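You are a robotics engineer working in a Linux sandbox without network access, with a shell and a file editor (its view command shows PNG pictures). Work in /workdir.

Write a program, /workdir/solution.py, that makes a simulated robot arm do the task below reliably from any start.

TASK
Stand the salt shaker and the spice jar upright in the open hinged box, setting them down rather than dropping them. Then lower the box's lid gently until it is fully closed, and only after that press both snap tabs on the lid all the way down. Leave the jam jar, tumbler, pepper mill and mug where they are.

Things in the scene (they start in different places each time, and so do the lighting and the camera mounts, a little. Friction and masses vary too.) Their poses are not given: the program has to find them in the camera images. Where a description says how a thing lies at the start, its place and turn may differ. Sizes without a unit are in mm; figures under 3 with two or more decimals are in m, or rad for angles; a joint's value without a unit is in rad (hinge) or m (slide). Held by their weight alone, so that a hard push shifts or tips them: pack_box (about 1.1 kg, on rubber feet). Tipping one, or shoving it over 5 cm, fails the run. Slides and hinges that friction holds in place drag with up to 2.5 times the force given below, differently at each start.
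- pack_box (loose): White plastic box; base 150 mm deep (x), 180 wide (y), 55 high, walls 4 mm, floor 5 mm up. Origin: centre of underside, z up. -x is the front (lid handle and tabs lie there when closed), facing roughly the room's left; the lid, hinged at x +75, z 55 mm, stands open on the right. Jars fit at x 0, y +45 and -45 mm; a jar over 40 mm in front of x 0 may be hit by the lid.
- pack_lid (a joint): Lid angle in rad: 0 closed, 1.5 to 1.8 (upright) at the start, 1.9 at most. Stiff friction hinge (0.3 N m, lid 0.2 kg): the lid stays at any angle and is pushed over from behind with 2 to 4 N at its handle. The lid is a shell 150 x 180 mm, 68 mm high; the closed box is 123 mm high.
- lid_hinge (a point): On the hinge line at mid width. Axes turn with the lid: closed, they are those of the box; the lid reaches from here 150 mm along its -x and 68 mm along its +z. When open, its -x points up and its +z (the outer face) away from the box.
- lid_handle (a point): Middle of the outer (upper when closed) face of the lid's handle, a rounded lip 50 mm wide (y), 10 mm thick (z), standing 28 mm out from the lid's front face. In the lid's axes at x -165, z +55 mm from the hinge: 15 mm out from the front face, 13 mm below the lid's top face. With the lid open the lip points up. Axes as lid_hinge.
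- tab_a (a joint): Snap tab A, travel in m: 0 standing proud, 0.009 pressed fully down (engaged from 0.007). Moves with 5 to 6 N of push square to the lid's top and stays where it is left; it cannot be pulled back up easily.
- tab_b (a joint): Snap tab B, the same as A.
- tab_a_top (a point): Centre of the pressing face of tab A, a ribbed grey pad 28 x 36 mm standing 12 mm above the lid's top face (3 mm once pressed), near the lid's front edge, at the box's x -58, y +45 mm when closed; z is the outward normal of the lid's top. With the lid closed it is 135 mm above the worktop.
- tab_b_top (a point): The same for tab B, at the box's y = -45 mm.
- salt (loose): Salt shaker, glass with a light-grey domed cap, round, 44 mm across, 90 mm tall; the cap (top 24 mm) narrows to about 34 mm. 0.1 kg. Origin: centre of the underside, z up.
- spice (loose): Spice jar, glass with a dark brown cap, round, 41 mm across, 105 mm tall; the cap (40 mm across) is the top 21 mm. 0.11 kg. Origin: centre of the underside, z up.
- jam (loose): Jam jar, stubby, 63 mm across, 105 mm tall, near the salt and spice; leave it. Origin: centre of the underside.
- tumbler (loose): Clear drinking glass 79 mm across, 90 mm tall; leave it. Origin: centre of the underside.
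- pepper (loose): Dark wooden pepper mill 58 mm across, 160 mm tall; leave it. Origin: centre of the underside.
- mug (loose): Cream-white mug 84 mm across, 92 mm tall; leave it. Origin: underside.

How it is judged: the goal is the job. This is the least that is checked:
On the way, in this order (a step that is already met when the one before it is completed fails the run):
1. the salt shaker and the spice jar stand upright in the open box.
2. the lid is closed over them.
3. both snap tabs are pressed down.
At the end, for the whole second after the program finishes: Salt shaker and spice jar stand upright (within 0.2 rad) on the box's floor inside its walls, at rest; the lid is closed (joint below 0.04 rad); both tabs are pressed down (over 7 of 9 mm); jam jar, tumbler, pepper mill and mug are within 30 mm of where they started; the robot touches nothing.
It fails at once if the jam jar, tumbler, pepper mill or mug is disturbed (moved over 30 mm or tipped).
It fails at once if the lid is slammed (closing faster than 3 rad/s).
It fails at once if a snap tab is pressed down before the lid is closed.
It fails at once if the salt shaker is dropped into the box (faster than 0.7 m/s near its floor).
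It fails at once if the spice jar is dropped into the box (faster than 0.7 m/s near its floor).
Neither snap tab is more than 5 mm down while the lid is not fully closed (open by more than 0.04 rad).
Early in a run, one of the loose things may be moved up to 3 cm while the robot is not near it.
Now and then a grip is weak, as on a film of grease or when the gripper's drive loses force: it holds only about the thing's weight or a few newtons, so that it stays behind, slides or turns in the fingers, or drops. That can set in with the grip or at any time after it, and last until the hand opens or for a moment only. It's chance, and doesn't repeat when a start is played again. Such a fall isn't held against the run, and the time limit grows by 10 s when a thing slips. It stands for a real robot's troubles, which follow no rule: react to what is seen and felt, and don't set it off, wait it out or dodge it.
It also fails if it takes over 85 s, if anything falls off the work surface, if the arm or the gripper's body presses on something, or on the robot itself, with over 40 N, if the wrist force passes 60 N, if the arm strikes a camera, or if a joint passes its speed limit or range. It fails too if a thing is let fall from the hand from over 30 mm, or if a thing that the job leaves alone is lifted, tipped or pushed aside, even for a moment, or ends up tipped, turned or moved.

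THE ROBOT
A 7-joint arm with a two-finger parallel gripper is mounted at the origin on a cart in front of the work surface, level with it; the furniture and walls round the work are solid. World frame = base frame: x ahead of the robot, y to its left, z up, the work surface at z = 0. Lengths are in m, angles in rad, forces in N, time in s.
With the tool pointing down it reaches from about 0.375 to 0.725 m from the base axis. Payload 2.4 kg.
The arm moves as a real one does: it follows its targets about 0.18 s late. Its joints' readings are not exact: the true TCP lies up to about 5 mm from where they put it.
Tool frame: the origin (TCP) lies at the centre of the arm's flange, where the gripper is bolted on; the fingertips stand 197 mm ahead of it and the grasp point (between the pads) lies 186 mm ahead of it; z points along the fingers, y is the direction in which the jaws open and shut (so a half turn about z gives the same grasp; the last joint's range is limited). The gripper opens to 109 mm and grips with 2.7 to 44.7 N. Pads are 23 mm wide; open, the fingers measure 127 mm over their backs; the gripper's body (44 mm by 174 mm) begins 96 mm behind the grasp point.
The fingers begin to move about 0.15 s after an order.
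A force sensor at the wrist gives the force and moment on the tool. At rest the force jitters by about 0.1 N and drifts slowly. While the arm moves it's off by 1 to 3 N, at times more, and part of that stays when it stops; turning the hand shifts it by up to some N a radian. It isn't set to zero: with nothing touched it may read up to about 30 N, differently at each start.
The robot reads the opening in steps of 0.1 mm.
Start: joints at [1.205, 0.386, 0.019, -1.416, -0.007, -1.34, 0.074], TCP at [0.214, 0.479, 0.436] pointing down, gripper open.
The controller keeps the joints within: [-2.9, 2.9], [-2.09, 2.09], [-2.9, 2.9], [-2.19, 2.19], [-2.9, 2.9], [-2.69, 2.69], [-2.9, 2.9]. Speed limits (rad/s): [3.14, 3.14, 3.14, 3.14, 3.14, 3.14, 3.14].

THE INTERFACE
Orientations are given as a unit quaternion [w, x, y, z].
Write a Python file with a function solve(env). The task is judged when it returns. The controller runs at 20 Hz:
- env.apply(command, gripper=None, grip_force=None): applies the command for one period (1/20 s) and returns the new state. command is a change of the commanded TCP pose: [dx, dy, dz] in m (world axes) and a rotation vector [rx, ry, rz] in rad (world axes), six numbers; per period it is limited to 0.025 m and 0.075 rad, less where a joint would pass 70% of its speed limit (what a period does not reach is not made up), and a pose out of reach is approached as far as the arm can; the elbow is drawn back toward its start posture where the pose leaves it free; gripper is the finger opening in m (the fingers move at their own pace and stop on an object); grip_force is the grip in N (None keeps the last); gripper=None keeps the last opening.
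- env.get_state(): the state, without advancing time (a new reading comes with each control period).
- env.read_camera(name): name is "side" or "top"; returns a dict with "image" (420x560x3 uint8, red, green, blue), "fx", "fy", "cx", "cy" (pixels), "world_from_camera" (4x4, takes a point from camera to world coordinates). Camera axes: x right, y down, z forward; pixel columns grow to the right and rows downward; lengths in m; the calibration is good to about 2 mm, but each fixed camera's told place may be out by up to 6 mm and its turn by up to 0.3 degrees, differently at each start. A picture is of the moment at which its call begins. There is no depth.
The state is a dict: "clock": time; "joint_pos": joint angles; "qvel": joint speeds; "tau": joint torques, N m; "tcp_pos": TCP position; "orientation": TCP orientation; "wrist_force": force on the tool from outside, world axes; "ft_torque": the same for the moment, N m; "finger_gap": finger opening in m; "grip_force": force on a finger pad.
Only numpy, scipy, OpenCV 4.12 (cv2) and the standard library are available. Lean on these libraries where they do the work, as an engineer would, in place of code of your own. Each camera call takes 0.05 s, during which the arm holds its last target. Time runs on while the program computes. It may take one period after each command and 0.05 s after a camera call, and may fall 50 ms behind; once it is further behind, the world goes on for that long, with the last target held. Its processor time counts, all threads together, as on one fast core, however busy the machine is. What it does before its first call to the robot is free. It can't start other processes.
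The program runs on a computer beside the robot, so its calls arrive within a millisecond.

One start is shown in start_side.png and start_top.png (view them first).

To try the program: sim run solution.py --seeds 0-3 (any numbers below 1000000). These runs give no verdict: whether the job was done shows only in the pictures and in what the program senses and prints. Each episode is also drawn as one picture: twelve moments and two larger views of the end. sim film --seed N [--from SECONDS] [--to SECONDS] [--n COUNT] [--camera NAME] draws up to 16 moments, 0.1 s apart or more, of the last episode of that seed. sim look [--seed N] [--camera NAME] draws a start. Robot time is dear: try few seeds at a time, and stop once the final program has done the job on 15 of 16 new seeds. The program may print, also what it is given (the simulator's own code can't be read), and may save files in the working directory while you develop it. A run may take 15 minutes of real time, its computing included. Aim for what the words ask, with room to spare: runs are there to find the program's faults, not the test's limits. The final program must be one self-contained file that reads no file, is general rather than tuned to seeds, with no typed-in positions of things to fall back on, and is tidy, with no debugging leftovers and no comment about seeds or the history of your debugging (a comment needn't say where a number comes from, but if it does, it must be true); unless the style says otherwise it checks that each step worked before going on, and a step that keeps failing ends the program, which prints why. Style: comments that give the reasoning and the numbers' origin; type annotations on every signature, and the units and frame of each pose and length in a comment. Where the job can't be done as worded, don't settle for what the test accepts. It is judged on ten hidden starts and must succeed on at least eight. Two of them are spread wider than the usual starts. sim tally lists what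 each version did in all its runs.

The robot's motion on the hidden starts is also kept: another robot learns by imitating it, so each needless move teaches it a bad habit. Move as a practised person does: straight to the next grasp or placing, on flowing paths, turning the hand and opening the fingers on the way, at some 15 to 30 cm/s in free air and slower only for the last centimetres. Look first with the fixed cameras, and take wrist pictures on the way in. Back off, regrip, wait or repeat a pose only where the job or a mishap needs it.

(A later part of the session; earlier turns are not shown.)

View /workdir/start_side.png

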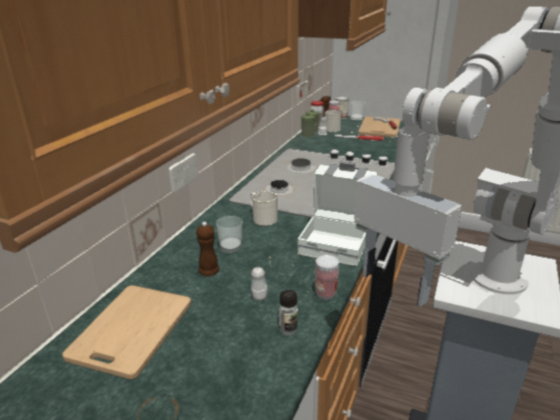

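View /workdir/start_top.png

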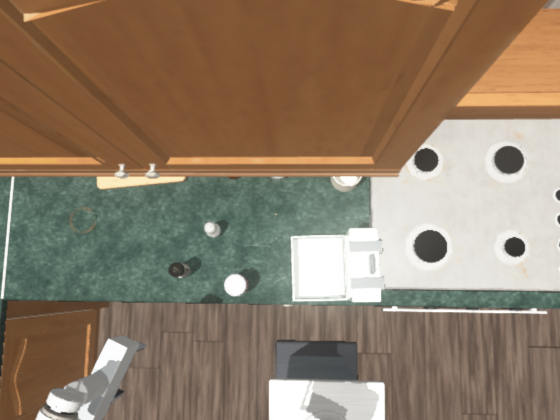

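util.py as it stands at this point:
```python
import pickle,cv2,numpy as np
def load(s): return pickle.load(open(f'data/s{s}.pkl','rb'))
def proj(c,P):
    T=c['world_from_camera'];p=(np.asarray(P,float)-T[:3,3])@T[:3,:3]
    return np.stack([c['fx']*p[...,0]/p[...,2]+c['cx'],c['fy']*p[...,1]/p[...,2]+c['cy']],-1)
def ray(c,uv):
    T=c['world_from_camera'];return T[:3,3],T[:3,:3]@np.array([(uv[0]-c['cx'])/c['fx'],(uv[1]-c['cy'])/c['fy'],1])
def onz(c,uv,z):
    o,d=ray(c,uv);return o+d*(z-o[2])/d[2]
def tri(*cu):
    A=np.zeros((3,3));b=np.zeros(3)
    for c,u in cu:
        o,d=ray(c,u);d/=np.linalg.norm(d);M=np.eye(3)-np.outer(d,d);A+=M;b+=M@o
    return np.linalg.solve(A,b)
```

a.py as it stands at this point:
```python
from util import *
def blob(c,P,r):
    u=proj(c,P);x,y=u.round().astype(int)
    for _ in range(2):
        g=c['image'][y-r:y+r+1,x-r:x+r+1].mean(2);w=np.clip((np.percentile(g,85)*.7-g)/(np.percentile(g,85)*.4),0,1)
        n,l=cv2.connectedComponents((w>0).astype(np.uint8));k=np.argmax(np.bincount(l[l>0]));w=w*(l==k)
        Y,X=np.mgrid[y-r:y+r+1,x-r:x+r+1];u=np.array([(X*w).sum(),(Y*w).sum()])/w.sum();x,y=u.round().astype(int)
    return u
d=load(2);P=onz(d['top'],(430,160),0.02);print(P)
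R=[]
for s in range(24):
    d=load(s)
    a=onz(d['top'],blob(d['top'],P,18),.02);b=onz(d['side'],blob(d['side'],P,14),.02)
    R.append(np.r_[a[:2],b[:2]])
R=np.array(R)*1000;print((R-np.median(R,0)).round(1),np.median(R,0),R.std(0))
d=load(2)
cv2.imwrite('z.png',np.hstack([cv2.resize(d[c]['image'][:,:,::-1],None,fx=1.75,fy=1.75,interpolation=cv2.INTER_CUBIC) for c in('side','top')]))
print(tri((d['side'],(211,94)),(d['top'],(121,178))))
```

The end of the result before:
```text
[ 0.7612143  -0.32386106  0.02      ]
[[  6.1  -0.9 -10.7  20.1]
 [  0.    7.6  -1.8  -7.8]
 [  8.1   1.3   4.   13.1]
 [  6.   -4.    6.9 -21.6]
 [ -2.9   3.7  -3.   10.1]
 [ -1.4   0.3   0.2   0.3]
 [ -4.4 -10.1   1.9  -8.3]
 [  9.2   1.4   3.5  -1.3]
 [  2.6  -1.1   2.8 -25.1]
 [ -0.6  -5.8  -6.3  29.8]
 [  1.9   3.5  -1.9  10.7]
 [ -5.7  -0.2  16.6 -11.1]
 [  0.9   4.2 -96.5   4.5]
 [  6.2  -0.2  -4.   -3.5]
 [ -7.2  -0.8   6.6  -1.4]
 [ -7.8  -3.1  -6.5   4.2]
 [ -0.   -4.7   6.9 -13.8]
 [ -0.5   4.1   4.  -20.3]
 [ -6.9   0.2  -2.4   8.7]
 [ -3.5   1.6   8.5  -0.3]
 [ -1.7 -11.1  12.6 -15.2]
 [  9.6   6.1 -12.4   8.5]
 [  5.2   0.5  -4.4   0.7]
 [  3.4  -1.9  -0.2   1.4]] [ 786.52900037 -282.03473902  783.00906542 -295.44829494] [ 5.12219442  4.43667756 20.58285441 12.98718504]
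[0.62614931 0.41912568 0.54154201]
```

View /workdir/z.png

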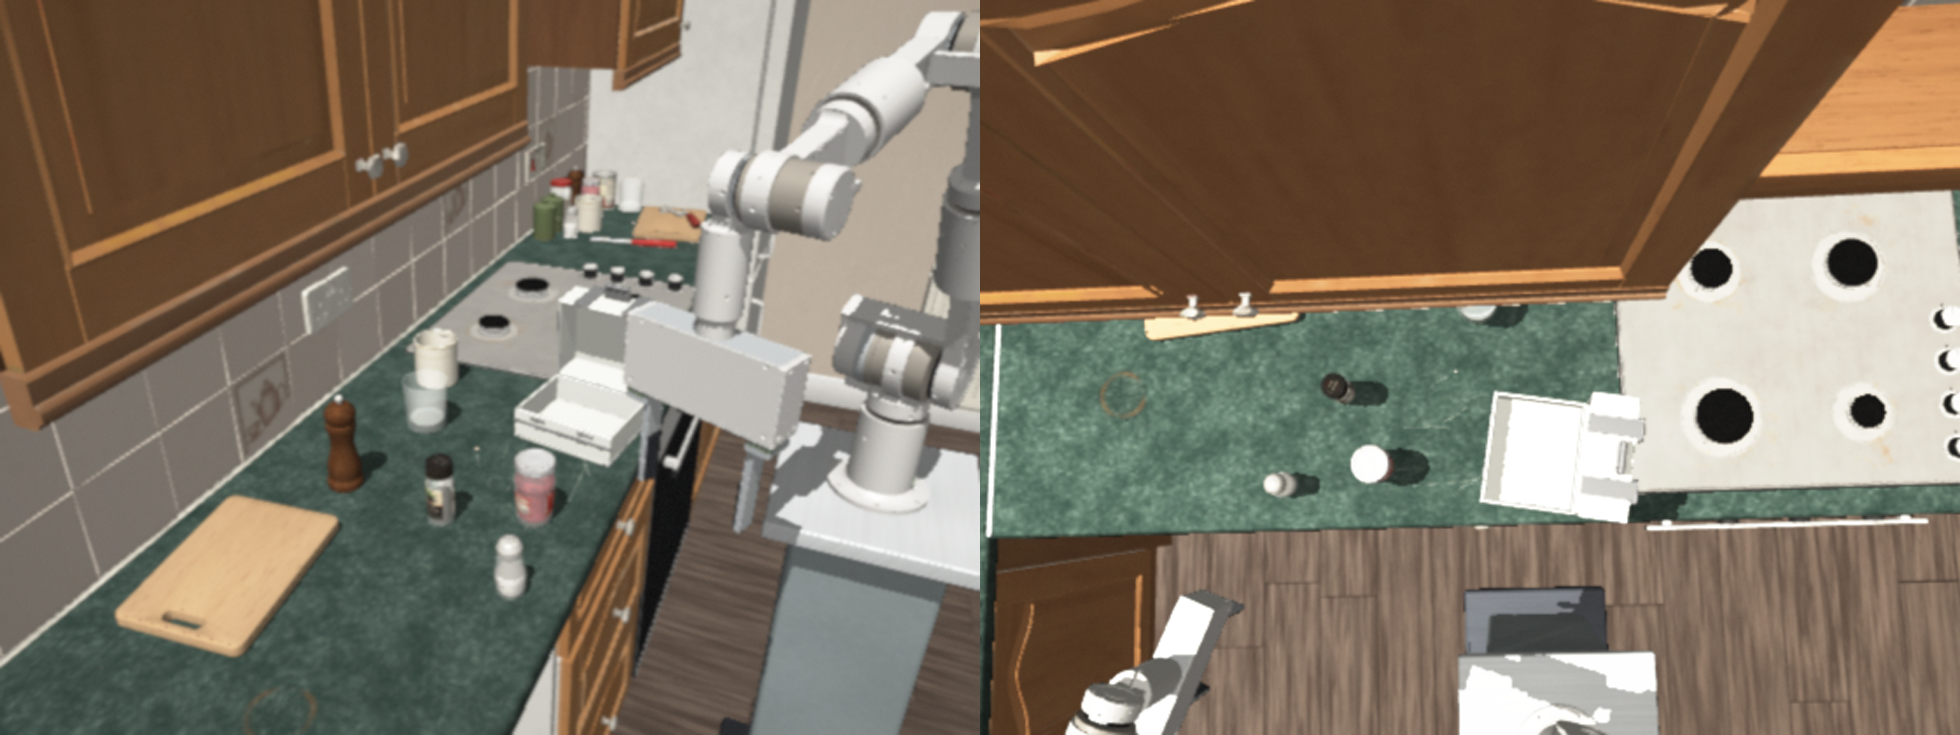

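```bash
cd /workdir; cat > probe.py <<'E'
import numpy as np, pickle
from scipy.spatial.transform import Rotation as R
def solve(env):
    log=[];pics=[]
    s=env.get_state(); p=s['tcp_pos'].copy(); r=R.from_quat(s['orientation'],scalar_first=True)
    def snap():
        pics.append(dict(state=env.get_state(),top=env.read_camera('top'),state2=env.get_state(),side=env.read_camera('side')))
    def go(q,yaw,T,g=None,mid=False):
        nonlocal p,r
        r1=R.from_euler('z',yaw+np.pi/2)*R.from_euler('x',np.pi)
        dp=np.array(q)-p;dr=(r1*r.inv()).as_rotvec();n=int(T*20);u=np.linspace(0,1,n+1);u=10*u**3-15*u**4+6*u**5
        for i,k in enumerate(np.diff(u)):
            st=env.apply(np.r_[dp*k,dr*k],g);p=p+dp*k;log.append((p.copy(),st))
            if mid and i==n//2: snap()
        r=r1
        for _ in range(14): log.append((p.copy(),env.apply(np.zeros(6))))
        snap()
    snap()
    go((.36,.40,.36),0,1.2,.07,True)
    go((.43,.32,.33),0,.8)
    go((.43,.32,.33),1.2,1.4,0.)
    go((.52,.2,.36),0,1.5,.05,True)
    go((.40,-.03,.36),0,1.5)
    pickle.dump((log,pics),open('data/probe.pk','wb'))
E
sim run probe.py --seeds 2; cat > a.py <<'E'
from util import *
log,pics=pickle.load(open('data/probe.pk','rb'))
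np.set_printoptions(precision=3,suppress=True,linewidth=200)
for p,s in log[::3]: print('%.2f'%s['clock'],p,((s['tcp_pos']-p)*1000).round(1),s['wrist_force'].round(1),s['ft_torque'],round(s['finger_gap'],4),s['grip_force'])
for c in('side','top'):
  ims=[]
  for d in pics:
    u=proj(d[c],d['state']['tcp_pos']-[0,0,.06]).astype(int);print(d['state']['clock'],d['state2']['clock'],d['state']['joint_pos'])
    im=cv2.getRectSubPix(d[c]['image'][:,:,::-1].copy(),(160,200),(float(u[0]),float(u[1])))
    ims.append(cv2.resize(im,None,fx=3,fy=3,interpolation=cv2.INTER_CUBIC))
  cv2.imwrite(f'z{c}.png',np.vstack([np.hstack(ims[:4]),np.hstack(ims[4:8])]))
E
python3 a.py
```

View /workdir/zside.png

View /workdir/ztop.png

```text
seed 2: ran (12.12 s, 0.12 s of it while the program computed)
  peaks (forces smoothed over 0.04 s; joint_speed as a share of its limit): {'wrist_N': 3.73, 'joint_speed': 0.43}
seed 2 drawn, picture: /workdir/pics/film_27_2.png
1 run
0.15 [0.214 0.479 0.435] [-0.1  0.   0.1] [ -0.5  -4.3 -16.8] [ 0.162  0.216 -0.053] 0.1089 0.0
0.30 [0.219 0.476 0.432] [-5.2  2.8  2.7] [ -0.5  -4.3 -16.9] [ 0.169  0.223 -0.047] 0.1057 0.0
0.45 [0.236 0.467 0.423] [-18.5  10.4   9.7] [ -0.1  -4.1 -17.4] [ 0.207  0.215 -0.058] 0.0858 0.0
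0.60 [0.265 0.452 0.409] [-30.9  16.8  17.7] [ -1.5  -3.7 -16.7] [ 0.158  0.271 -0.058] 0.071 0.0
0.75 [0.298 0.433 0.392] [-37.9  20.4  22.4] [ -0.1  -4.5 -17.1] [ 0.127  0.25  -0.062] 0.07 0.0
1.00 [0.329 0.417 0.376] [-28.   14.4  18.6] [ -1.3  -2.7 -16. ] [ 0.171  0.35  -0.056] 0.07 0.0
1.15 [0.351 0.405 0.365] [-26.1  14.3  16.8] [ -0.5  -4.4 -15.4] [ 0.089  0.254 -0.06 ] 0.07 0.0
1.30 [0.359 0.4   0.36 ] [-11.4   4.8  10.6] [  0.6  -5.2 -17.3] [ 0.026  0.191 -0.057] 0.07 0.0
1.45 [0.36 0.4  0.36] [-2.4  0.3  5.4] [  0.2  -3.7 -17.4] [ 0.032  0.231 -0.048] 0.07 0.0
1.60 [0.36 0.4  0.36] [ 0.  -0.4  3. ] [ -0.1  -3.4 -16.8] [ 0.051  0.25  -0.052] 0.07 0.0
1.75 [0.36 0.4  0.36] [ 0.3 -0.   1.8] [ -0.4  -3.7 -17. ] [ 0.064  0.256 -0.053] 0.07 0.0
1.90 [0.36 0.4  0.36] [ 0.6 -0.2  1.3] [ -0.4  -3.6 -16.6] [ 0.054  0.257 -0.05 ] 0.07 0.0
2.05 [0.36 0.4  0.36] [ 0.8 -0.4  1.1] [ -0.1  -3.6 -16.8] [ 0.049  0.263 -0.049] 0.07 0.0
2.30 [0.361 0.399 0.36 ] [-0.6  1.   1.4] [ -0.2  -3.4 -16.8] [ 0.06   0.269 -0.053] 0.07 0.0
2.45 [0.373 0.386 0.355] [-11.6  14.1   6.1] [ -0.3  -3.5 -16.6] [ 0.059  0.256 -0.058] 0.07 0.0
2.60 [0.395 0.36  0.345] [-23.5  28.4  11.1] [ -0.3  -3.1 -16.3] [ 0.079  0.282 -0.049] 0.07 0.0
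2.75 [0.417 0.334 0.335] [-25.2  30.2  12.1] [ -0.5  -2.6 -18. ] [ 0.052  0.273 -0.047] 0.07 0.0
2.90 [0.429 0.321 0.33 ] [-14.3  17.8   8.2] [ -1.2  -2.4 -17.5] [ 0.058  0.246 -0.044] 0.07 0.0
3.05 [0.43 0.32 0.33] [-2.1  2.7  3.5] [  0.3  -5.  -16.6] [-0.013  0.205 -0.055] 0.07 0.0
3.20 [0.43 0.32 0.33] [-0.7  2.1  1.7] [ -0.4  -3.5 -16.6] [ 0.071  0.268 -0.06 ] 0.07 0.0
3.35 [0.43 0.32 0.33] [-0.3  1.1  1.4] [  0.2  -3.8 -16.4] [ 0.054  0.251 -0.056] 0.07 0.0
3.50 [0.43 0.32 0.33] [0.1 0.7 1.3] [ -0.   -3.6 -16.5] [ 0.055  0.26  -0.055] 0.07 0.0
3.65 [0.43 0.32 0.33] [0.3 0.4 1.3] [ -0.1  -3.8 -16.7] [ 0.047  0.254 -0.057] 0.07 0.0
3.90 [0.43 0.32 0.33] [0.5 0.2 1.2] [ -0.1  -3.7 -16.5] [ 0.05   0.254 -0.058] 0.07 0.0
4.05 [0.43 0.32 0.33] [ 0.7 -0.1  1.1] [  0.4  -4.  -16.7] [ 0.059  0.257 -0.061] 0.0609 0.0
4.20 [0.43 0.32 0.33] [0.8 0.  0.1] [ -0.6  -3.2 -16.4] [ 0.031  0.248 -0.056] 0.0396 0.0
4.35 [0.43 0.32 0.33] [ 0.7  0.5 -1.1] [ -0.6  -3.  -17.2] [ 0.008  0.254 -0.047] 0.0176 0.0
4.50 [0.43 0.32 0.33] [ 0.3  1.1 -1.3] [ -1.4  -1.6 -15.6] [-0.032  0.253 -0.04 ] 0.0014 0.0
4.65 [0.43 0.32 0.33] [ 0.4  1.  -1.3] [ -0.3  -3.  -16.1] [-0.086  0.226 -0.028] 0.0005 0.0
4.80 [0.43 0.32 0.33] [ 0.5  1.  -1.3] [ -0.3  -1.5 -17.1] [-0.138  0.198 -0.022] 0.0005 0.0
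4.95 [0.43 0.32 0.33] [ 0.6  0.9 -1.3] [ -1.2  -1.6 -17.3] [-0.184  0.16  -0.006] 0.0005 0.0
5.10 [0.43 0.32 0.33] [ 1.   0.5 -1.2] [ -0.7  -2.1 -17.6] [-0.199  0.13  -0.002] 0.0005 0.0
5.25 [0.43 0.32 0.33] [ 1.5 -0.3 -1.2] [ -1.3  -1.3 -16.6] [-0.217  0.11   0.014] 0.0005 0.0
5.40 [0.43 0.32 0.33] [ 1.7 -1.6 -0.7] [ -1.8  -1.1 -16.7] [-0.208  0.11   0.015] 0.0005 0.0
5.55 [0.43 0.32 0.33] [ 0.8 -1.2 -0.2] [ -1.8  -1.5 -16.8] [-0.217  0.108  0.014] 0.0005 0.0
5.70 [0.43 0.32 0.33] [ 0.6 -0.5  0.8] [ -1.3  -1.5 -16.5] [-0.213  0.11   0.021] 0.0005 0.0
5.85 [0.43 0.32 0.33] [ 0.4 -0.2  1.6] [ -1.7  -1.9 -16.6] [-0.209  0.1    0.013] 0.0005 0.0
6.10 [0.43 0.32 0.33] [0.  0.2 2.4] [ -1.5  -1.3 -16.7] [-0.215  0.11   0.008] 0.0005 0.0
6.25 [0.433 0.316 0.331] [-2.5  3.8  1.2] [ -1.4  -1.8 -16.8] [-0.206  0.12   0.012] 0.0095 0.0
6.40 [0.441 0.305 0.334] [-8.7 12.4 -0.9] [ -2.9  -0.6 -17.2] [-0.099  0.208  0.   ] 0.0309 0.0
6.55 [0.454 0.289 0.338] [-13.9  19.6  -2.9] [ -0.4  -1.3 -17.3] [-0.172  0.163 -0.003] 0.0483 0.0
6.70 [0.469 0.267 0.343] [-17.9  25.4  -4.3] [ -0.3  -0.8 -18. ] [-0.159  0.186 -0.005] 0.0499 0.0
6.95 [0.486 0.245 0.349] [-9.6 14.  -2.2] [  0.3  -2.7 -16.6] [-0.127  0.199 -0.026] 0.05 0.0
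7.10 [0.501 0.225 0.354] [-16.4  23.8  -3.8] [ -1.2  -0.9 -16.1] [ 0.035  0.315 -0.039] 0.05 0.0
7.25 [0.512 0.21  0.357] [-13.7  20.3  -3.1] [ -0.6  -3.5 -16. ] [-0.025  0.244 -0.041] 0.05 0.0
7.40 [0.518 0.202 0.359] [-7.6 11.  -1.4] [ -0.3  -3.7 -16.9] [-0.018  0.233 -0.053] 0.05 0.0
7.55 [0.52 0.2  0.36] [-2.8  4.6  0.3] [  0.3  -3.8 -16.4] [ 0.034  0.245 -0.056] 0.05 0.0
7.70 [0.52 0.2  0.36] [-0.2  0.8  1.1] [ -0.1  -3.5 -17.1] [ 0.034  0.257 -0.053] 0.05 0.0
7.85 [0.52 0.2  0.36] [0.5 0.1 0.9] [ -0.4  -3.6 -17. ] [ 0.063  0.259 -0.051] 0.05 0.0
8.00 [0.52 0.2  0.36] [1.1 0.3 0.5] [ -0.1  -3.7 -16.7] [ 0.063  0.261 -0.057] 0.05 0.0
8.15 [0.52 0.2  0.36] [1.5 0.5 0.5] [  0.1  -3.6 -16.6] [ 0.06   0.254 -0.066] 0.05 0.0
8.30 [0.52 0.2  0.36] [1.1 0.3 0.9] [ -0.4  -3.4 -16.7] [ 0.049  0.266 -0.056] 0.05 0.0
8.55 [0.519 0.198 0.36 ] [1.7 2.  1.2] [ -0.   -3.5 -16.9] [ 0.066  0.257 -0.063] 0.05 0.0
8.70 [0.513 0.187 0.36 ] [ 6.1 11.8  1.1] [  0.1  -3.6 -16.9] [ 0.075  0.25  -0.057] 0.05 0.0
8.85 [0.5   0.162 0.36 ] [12.5 26.5  1.1] [ -0.4  -3.3 -16.4] [ 0.076  0.222 -0.048] 0.05 0.0
9.00 [0.482 0.127 0.36 ] [19.8 39.   1.3] [ -1.4  -3.1 -16.6] [ 0.083  0.247 -0.043] 0.05 0.0
9.15 [0.46  0.085 0.36 ] [24.9 47.1  1.6] [  1.   -4.5 -17.4] [ 0.082  0.248 -0.047] 0.05 0.0
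9.30 [0.438 0.043 0.36 ] [26.3 48.4  1.9] [  0.7  -3.9 -16.8] [ 0.058  0.255 -0.05 ] 0.05 0.0
9.45 [0.42  0.008 0.36 ] [23.  42.1  2. ] [  0.1  -3.3 -16.6] [ 0.049  0.291 -0.048] 0.05 0.0
9.60 [ 0.407 -0.017  0.36 ] [17.  28.9  2. ] [  0.3  -5.3 -17.5] [ 0.048  0.271 -0.048] 0.05 0.0
9.75 [ 0.401 -0.028  0.36 ] [10.9 19.1  2.3] [  2.8  -1.6 -17.7] [ 0.621 -0.264 -0.107] 0.05 1.293257578936391
9.90 [ 0.4  -0.03  0.36] [3.9 6.8 1.7] [  0.9  -2.5 -16.9] [ 0.189  0.161 -0.07 ] 0.05 0.0
10.05 [ 0.4  -0.03  0.36] [1.1 1.8 1.4] [  0.   -1.9 -16.1] [0.376 0.232 0.05 ] 0.05 0.9681872695728089
10.20 [ 0.4  -0.03  0.36] [0.8 0.5 1.2] [  0.3  -1.7 -17. ] [0.433 0.162 0.021] 0.05 1.0641655080326018
10.35 [ 0.4  -0.03  0.36] [0.7 0.3 1.2] [  0.4  -1.5 -17.4] [0.447 0.146 0.021] 0.05 1.0798748193337815
10.50 [ 0.4  -0.03  0.36] [0.7 0.2 1.2] [  0.7  -1.5 -17.5] [0.45  0.124 0.021] 0.05 1.094423581380397
0.0 0.05 [ 1.203  0.386  0.022 -1.419 -0.005 -1.338  0.075]
0.75 0.8 [ 1.103  0.393  0.021 -1.47  -0.008 -1.275 -0.165]
2.1 2.15 [ 0.88   0.46   0.035 -1.52  -0.019 -1.159 -0.652]
3.7 3.75 [ 0.704  0.489  0.003 -1.567 -0.003 -1.082 -0.864]
5.9 5.95 [ 0.584  0.464  0.178 -1.6   -0.087 -1.082 -1.97 ]
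6.8 6.85 [ 0.588  0.48   0.034 -1.546 -0.015 -1.113 -1.705]
8.3 8.35 [ 0.49   0.522 -0.094 -1.43   0.05  -1.188 -1.164]
10.6 10.65 [ 0.153  0.23  -0.167 -1.878  0.046 -1.033 -1.588]
0.0 0.05 [ 1.203  0.386  0.022 -1.419 -0.005 -1.338  0.075]
0.75 0.8 [ 1.103  0.393  0.021 -1.47  -0.008 -1.275 -0.165]
2.1 2.15 [ 0.88   0.46   0.035 -1.52  -0.019 -1.159 -0.652]
3.7 3.75 [ 0.704  0.489  0.003 -1.567 -0.003 -1.082 -0.864]
5.9 5.95 [ 0.584  0.464  0.178 -1.6   -0.087 -1.082 -1.97 ]
6.8 6.85 [ 0.588  0.48   0.034 -1.546 -0.015 -1.113 -1.705]
8.3 8.35 [ 0.49   0.522 -0.094 -1.43   0.05  -1.188 -1.164]
10.6 10.65 [ 0.153  0.23  -0.167 -1.878  0.046 -1.033 -1.588]
```

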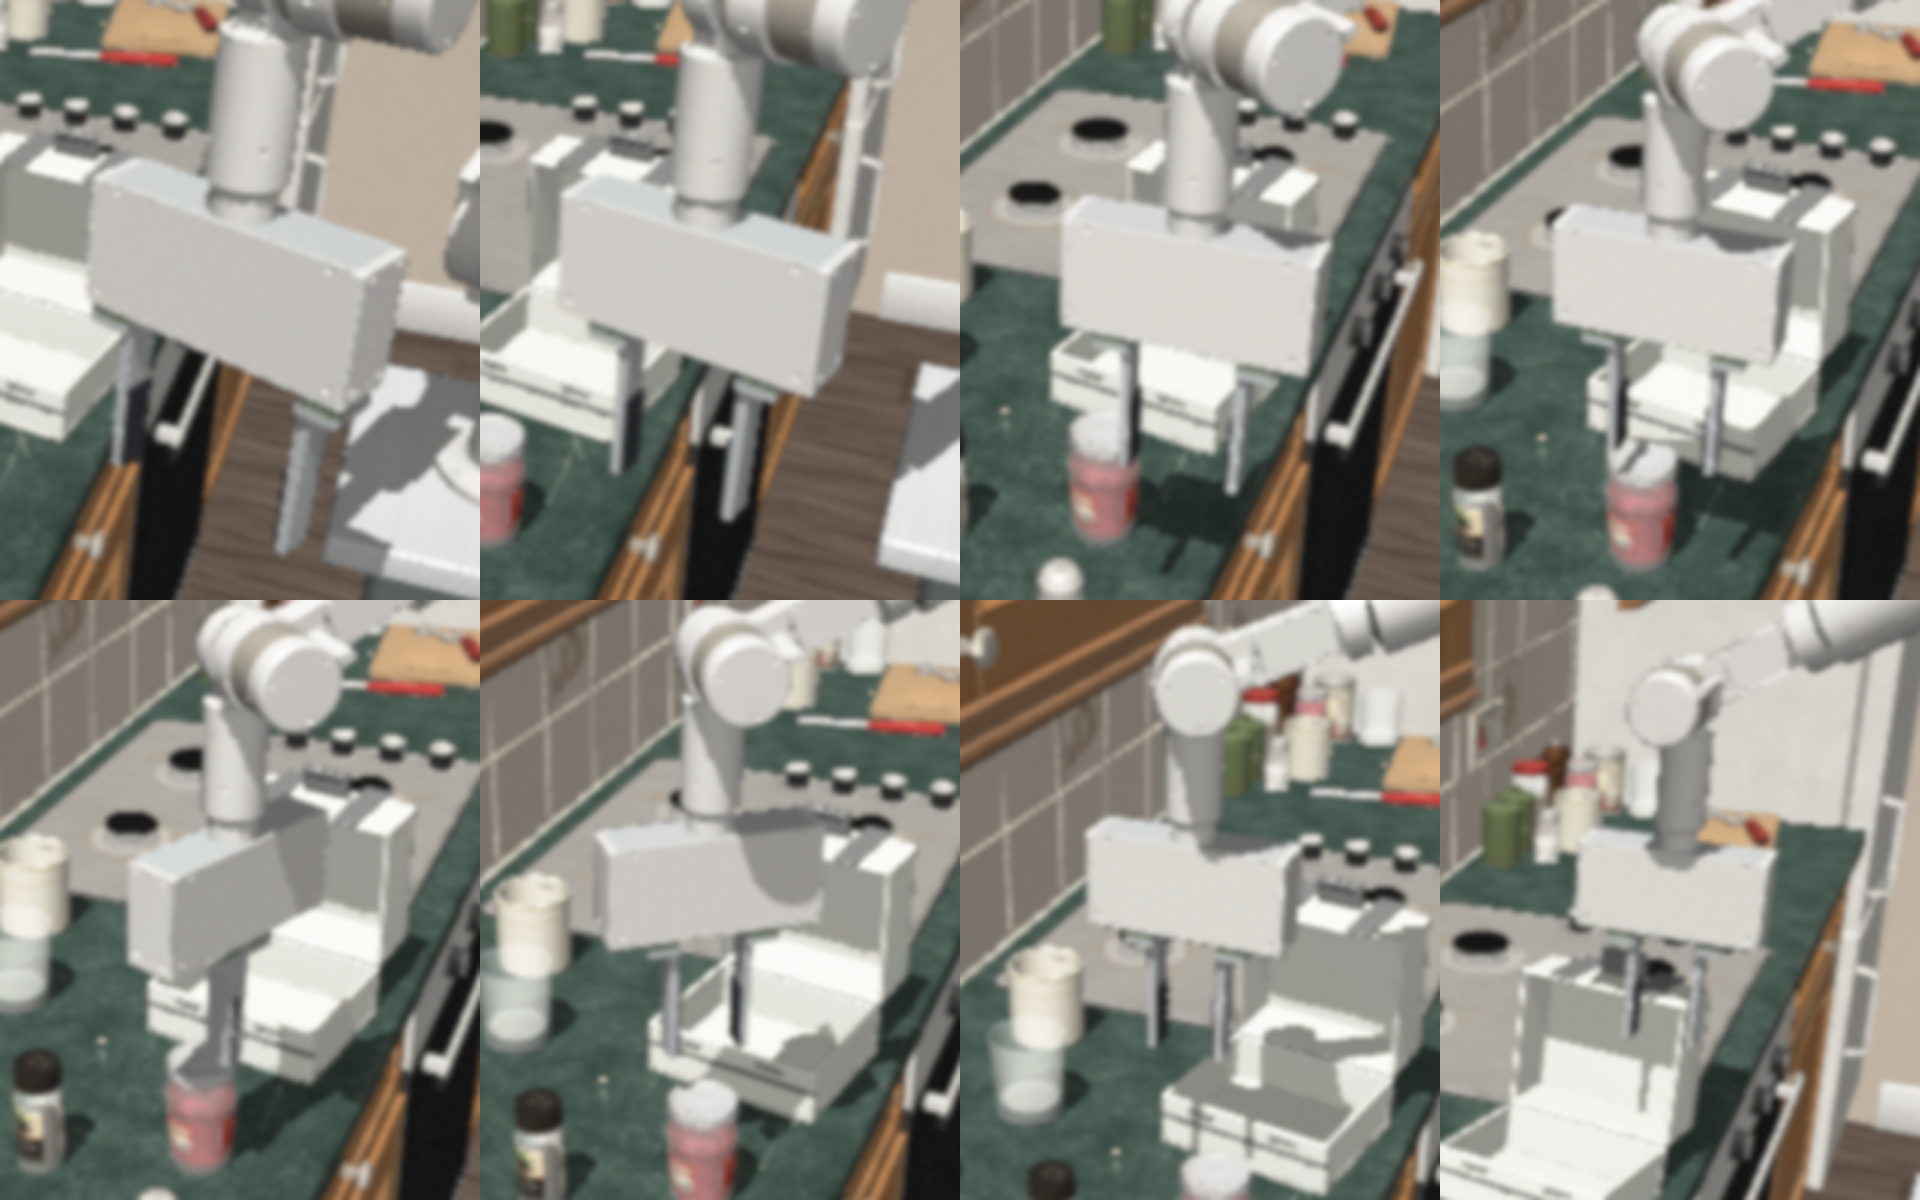

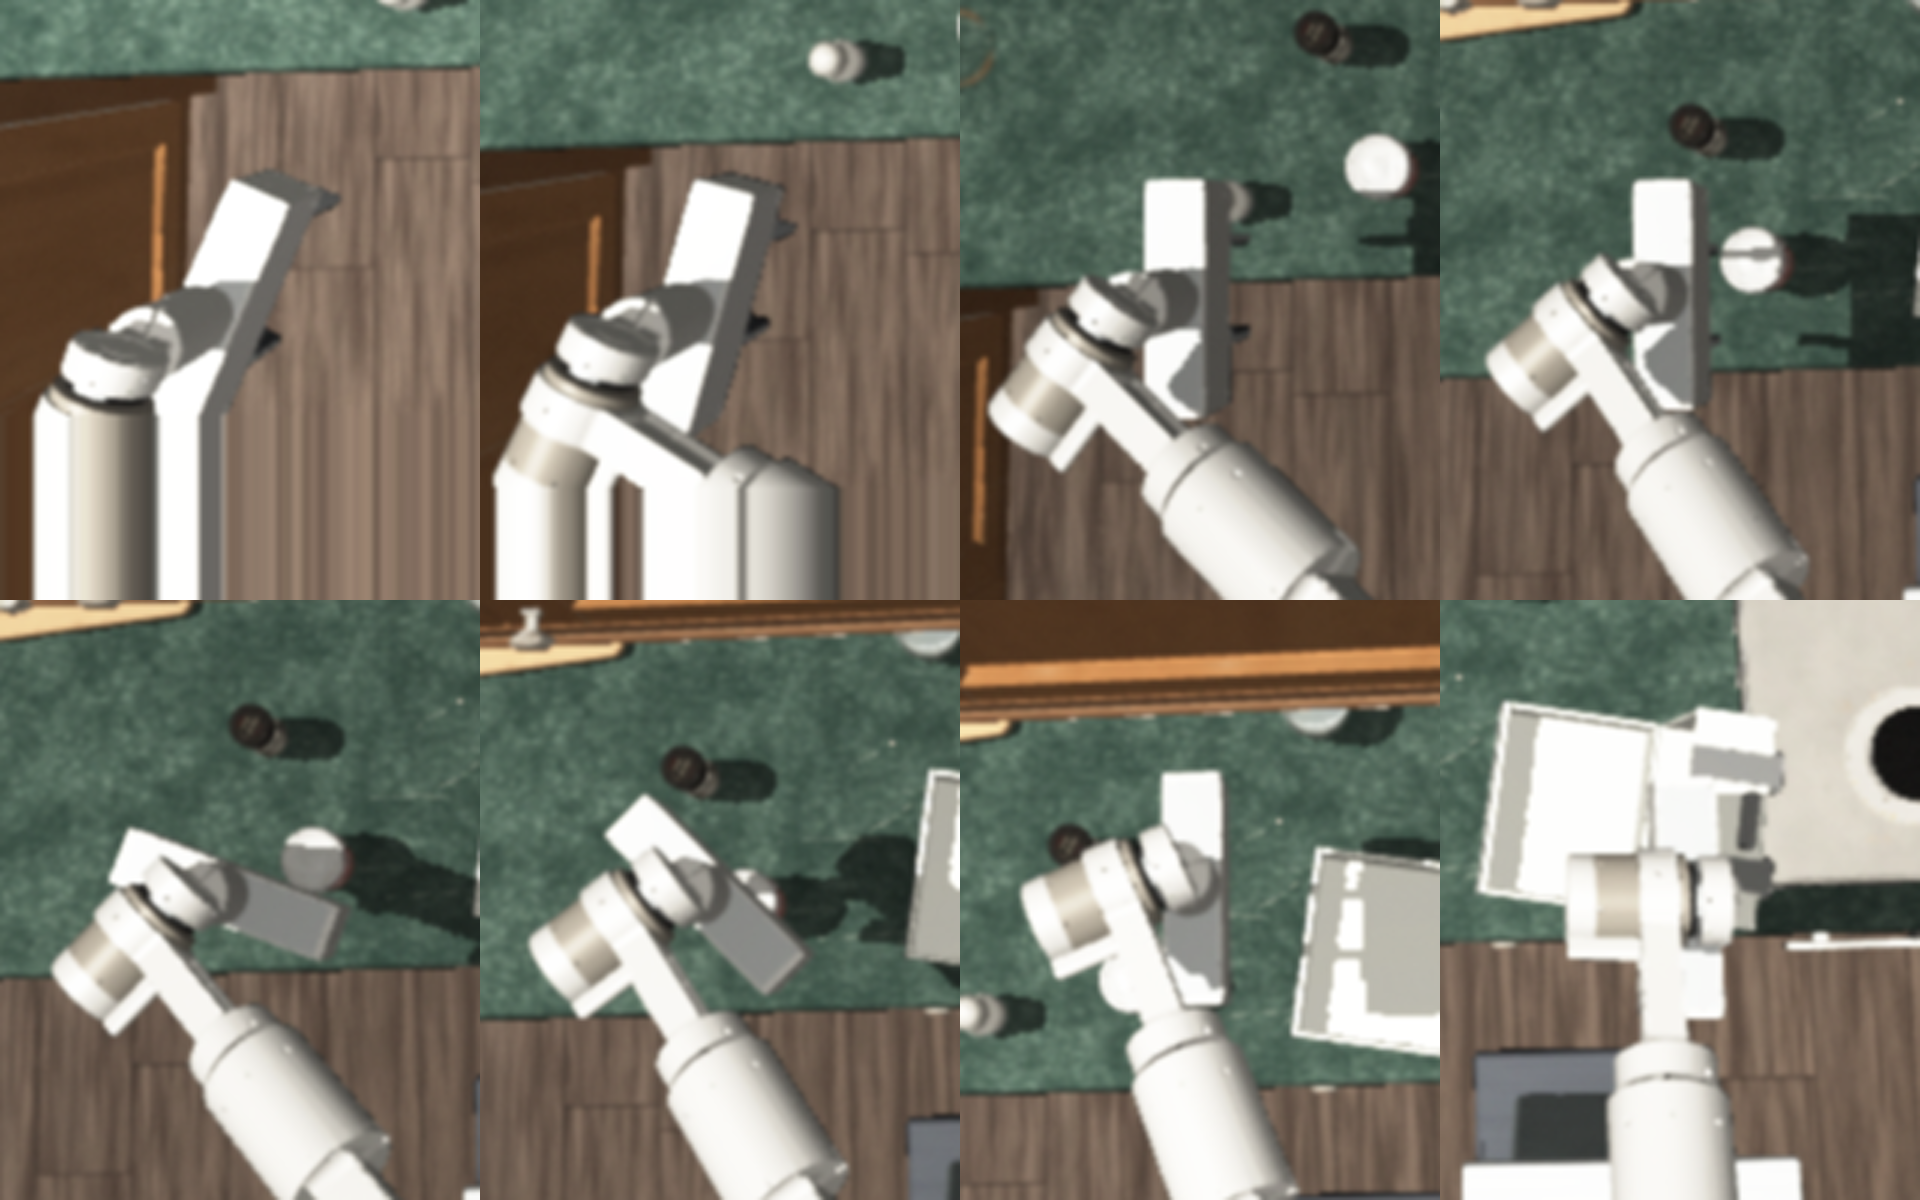

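```bash
cd /workdir; cat > a.py <<'E'
from util import *
from scipy.spatial.transform import Rotation as R
from scipy.optimize import minimize
from scipy.ndimage import map_coordinates as mc
log,pics=pickle.load(open('data/probe.pk','rb'))
np.set_printoptions(precision=2,suppress=True,linewidth=200)
def grads(c):
    im=c['image'].astype(np.float32).mean(2);return cv2.Sobel(im,-1,1,0)/8,cv2.Sobel(im,-1,0,1)/8
def edges(c,st,w,l,z0,z1):
    Rm=R.from_quat(st['orientation'],scalar_first=True).as_matrix();o=st['tcp_pos']
    cam=(c['world_from_camera'][:3,3]-o)@Rm;lo=np.array([-w,-l,z0]);hi=np.array([w,l,z1])
    out=[]
    for ax in range(3):
        a,b=[k for k in range(3) if k!=ax]
        for sa in(0,1):
            for sb in(0,1):
                va=cam[a]>hi[a] if sa else cam[a]<lo[a];vb=cam[b]>hi[b] if sb else cam[b]<lo[b]
                if va or vb:
                    p=np.zeros((12,3));p[:,ax]=np.linspace(lo[ax],hi[ax],14)[1:-1];p[:,a]=(lo,hi)[sa][a];p[:,b]=(lo,hi)[sb][b]
                    u=proj(c,p@Rm.T+o);t=u[-1]-u[0];t/=np.linalg.norm(t);out.append(np.c_[u,np.tile([t[1],-t[0]],(12,1))])
    return np.vstack(out)
def score(G,E,d):
    u=(E[:,:2]+d).T[::-1];return np.sqrt(abs(mc(G[0],u,order=1)*E[:,2]+mc(G[1],u,order=1)*E[:,3])+1).mean()
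for cam in('side','top'):
  for s in range(8):
    d=load(s);c=d[cam];G=grads(c)
    E=edges(c,d['state'],.022,.087,.012,.09)
    best=max(((score(G,E,np.array([a,b])),a,b) for a in range(-8,9) for b in range(-8,9)))
    r=minimize(lambda x:-score(G,edges(c,d['state'],x[2]/1e3,x[3]/1e3,x[4]/1e3,.09),x[:2]),[best[1],best[2],22,87,12],method='Powell')
    print(cam,s,r.x,r.fun)
d=load(2)
# cabinet lower edge: plane from top view & side view
for u in ((20,243),(150,155),(290,85)):
    o,dd=ray(d['side'],u)
    print([ (o+dd*(x-o[0])/dd[0]).round(3) for x in (.63,.65)])
for z in(.42,.45,.48):print(onz(d['top'],(200,178),z)*1000)
E
python3 a.py
```

```text
side 0 [ 0.03 -2.   22.35 87.44  8.09] -3.7433025802939395
side 1 [ 0.56 -5.54 21.66 86.75  6.53] -3.4816162146552267
side 2 [-3.1  -2.52 22.21 87.14  8.21] -4.435767914336644
side 3 [ 0.82 -6.5  21.17 88.77  6.97] -3.394578263021787
side 4 [-0.29 -4.15 22.32 86.59  8.14] -3.5576159110949237
side 5 [ 0.72 -6.02 20.55 87.94  8.13] -3.8717277208375256
side 6 [ 0.98 -4.66 22.69 87.56  7.16] -3.45340671618305
side 7 [ 0.4  -5.75 23.4  86.91  7.99] -3.1020590765690317
top 0 [-3.05 -1.81 22.96 86.85 11.55] -3.2758098855617237
top 1 [-4.69  2.51 22.4  87.15 10.19] -3.8620511140914178
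top 2 [-2.3  -1.86 23.1  86.91  7.14] -3.64881419180511
top 3 [-0.21  0.89 22.37 86.94 12.05] -3.2571922403318716
top 4 [-2.54  0.42 22.93 84.22 12.52] -3.3498029444527853
top 5 [-2.95 -0.26 23.2  85.97 19.64] -3.9314577375118023
top 6 [-0.63  0.85 22.4  86.39  8.62] -4.566505889884883
top 7 [-0.66 -0.63 22.83 83.78 10.58] -3.425875231159932
[array([0.63, 0.89, 0.46]), array([0.65, 0.88, 0.45])]
[array([0.63, 0.62, 0.49]), array([0.65, 0.6 , 0.47])]
[array([0.63, 0.01, 0.47]), array([ 0.65, -0.04,  0.46])]
[645.88 286.27 420.  ]
[639.2  280.52 450.  ]
[632.53 274.77 480.  ]
```

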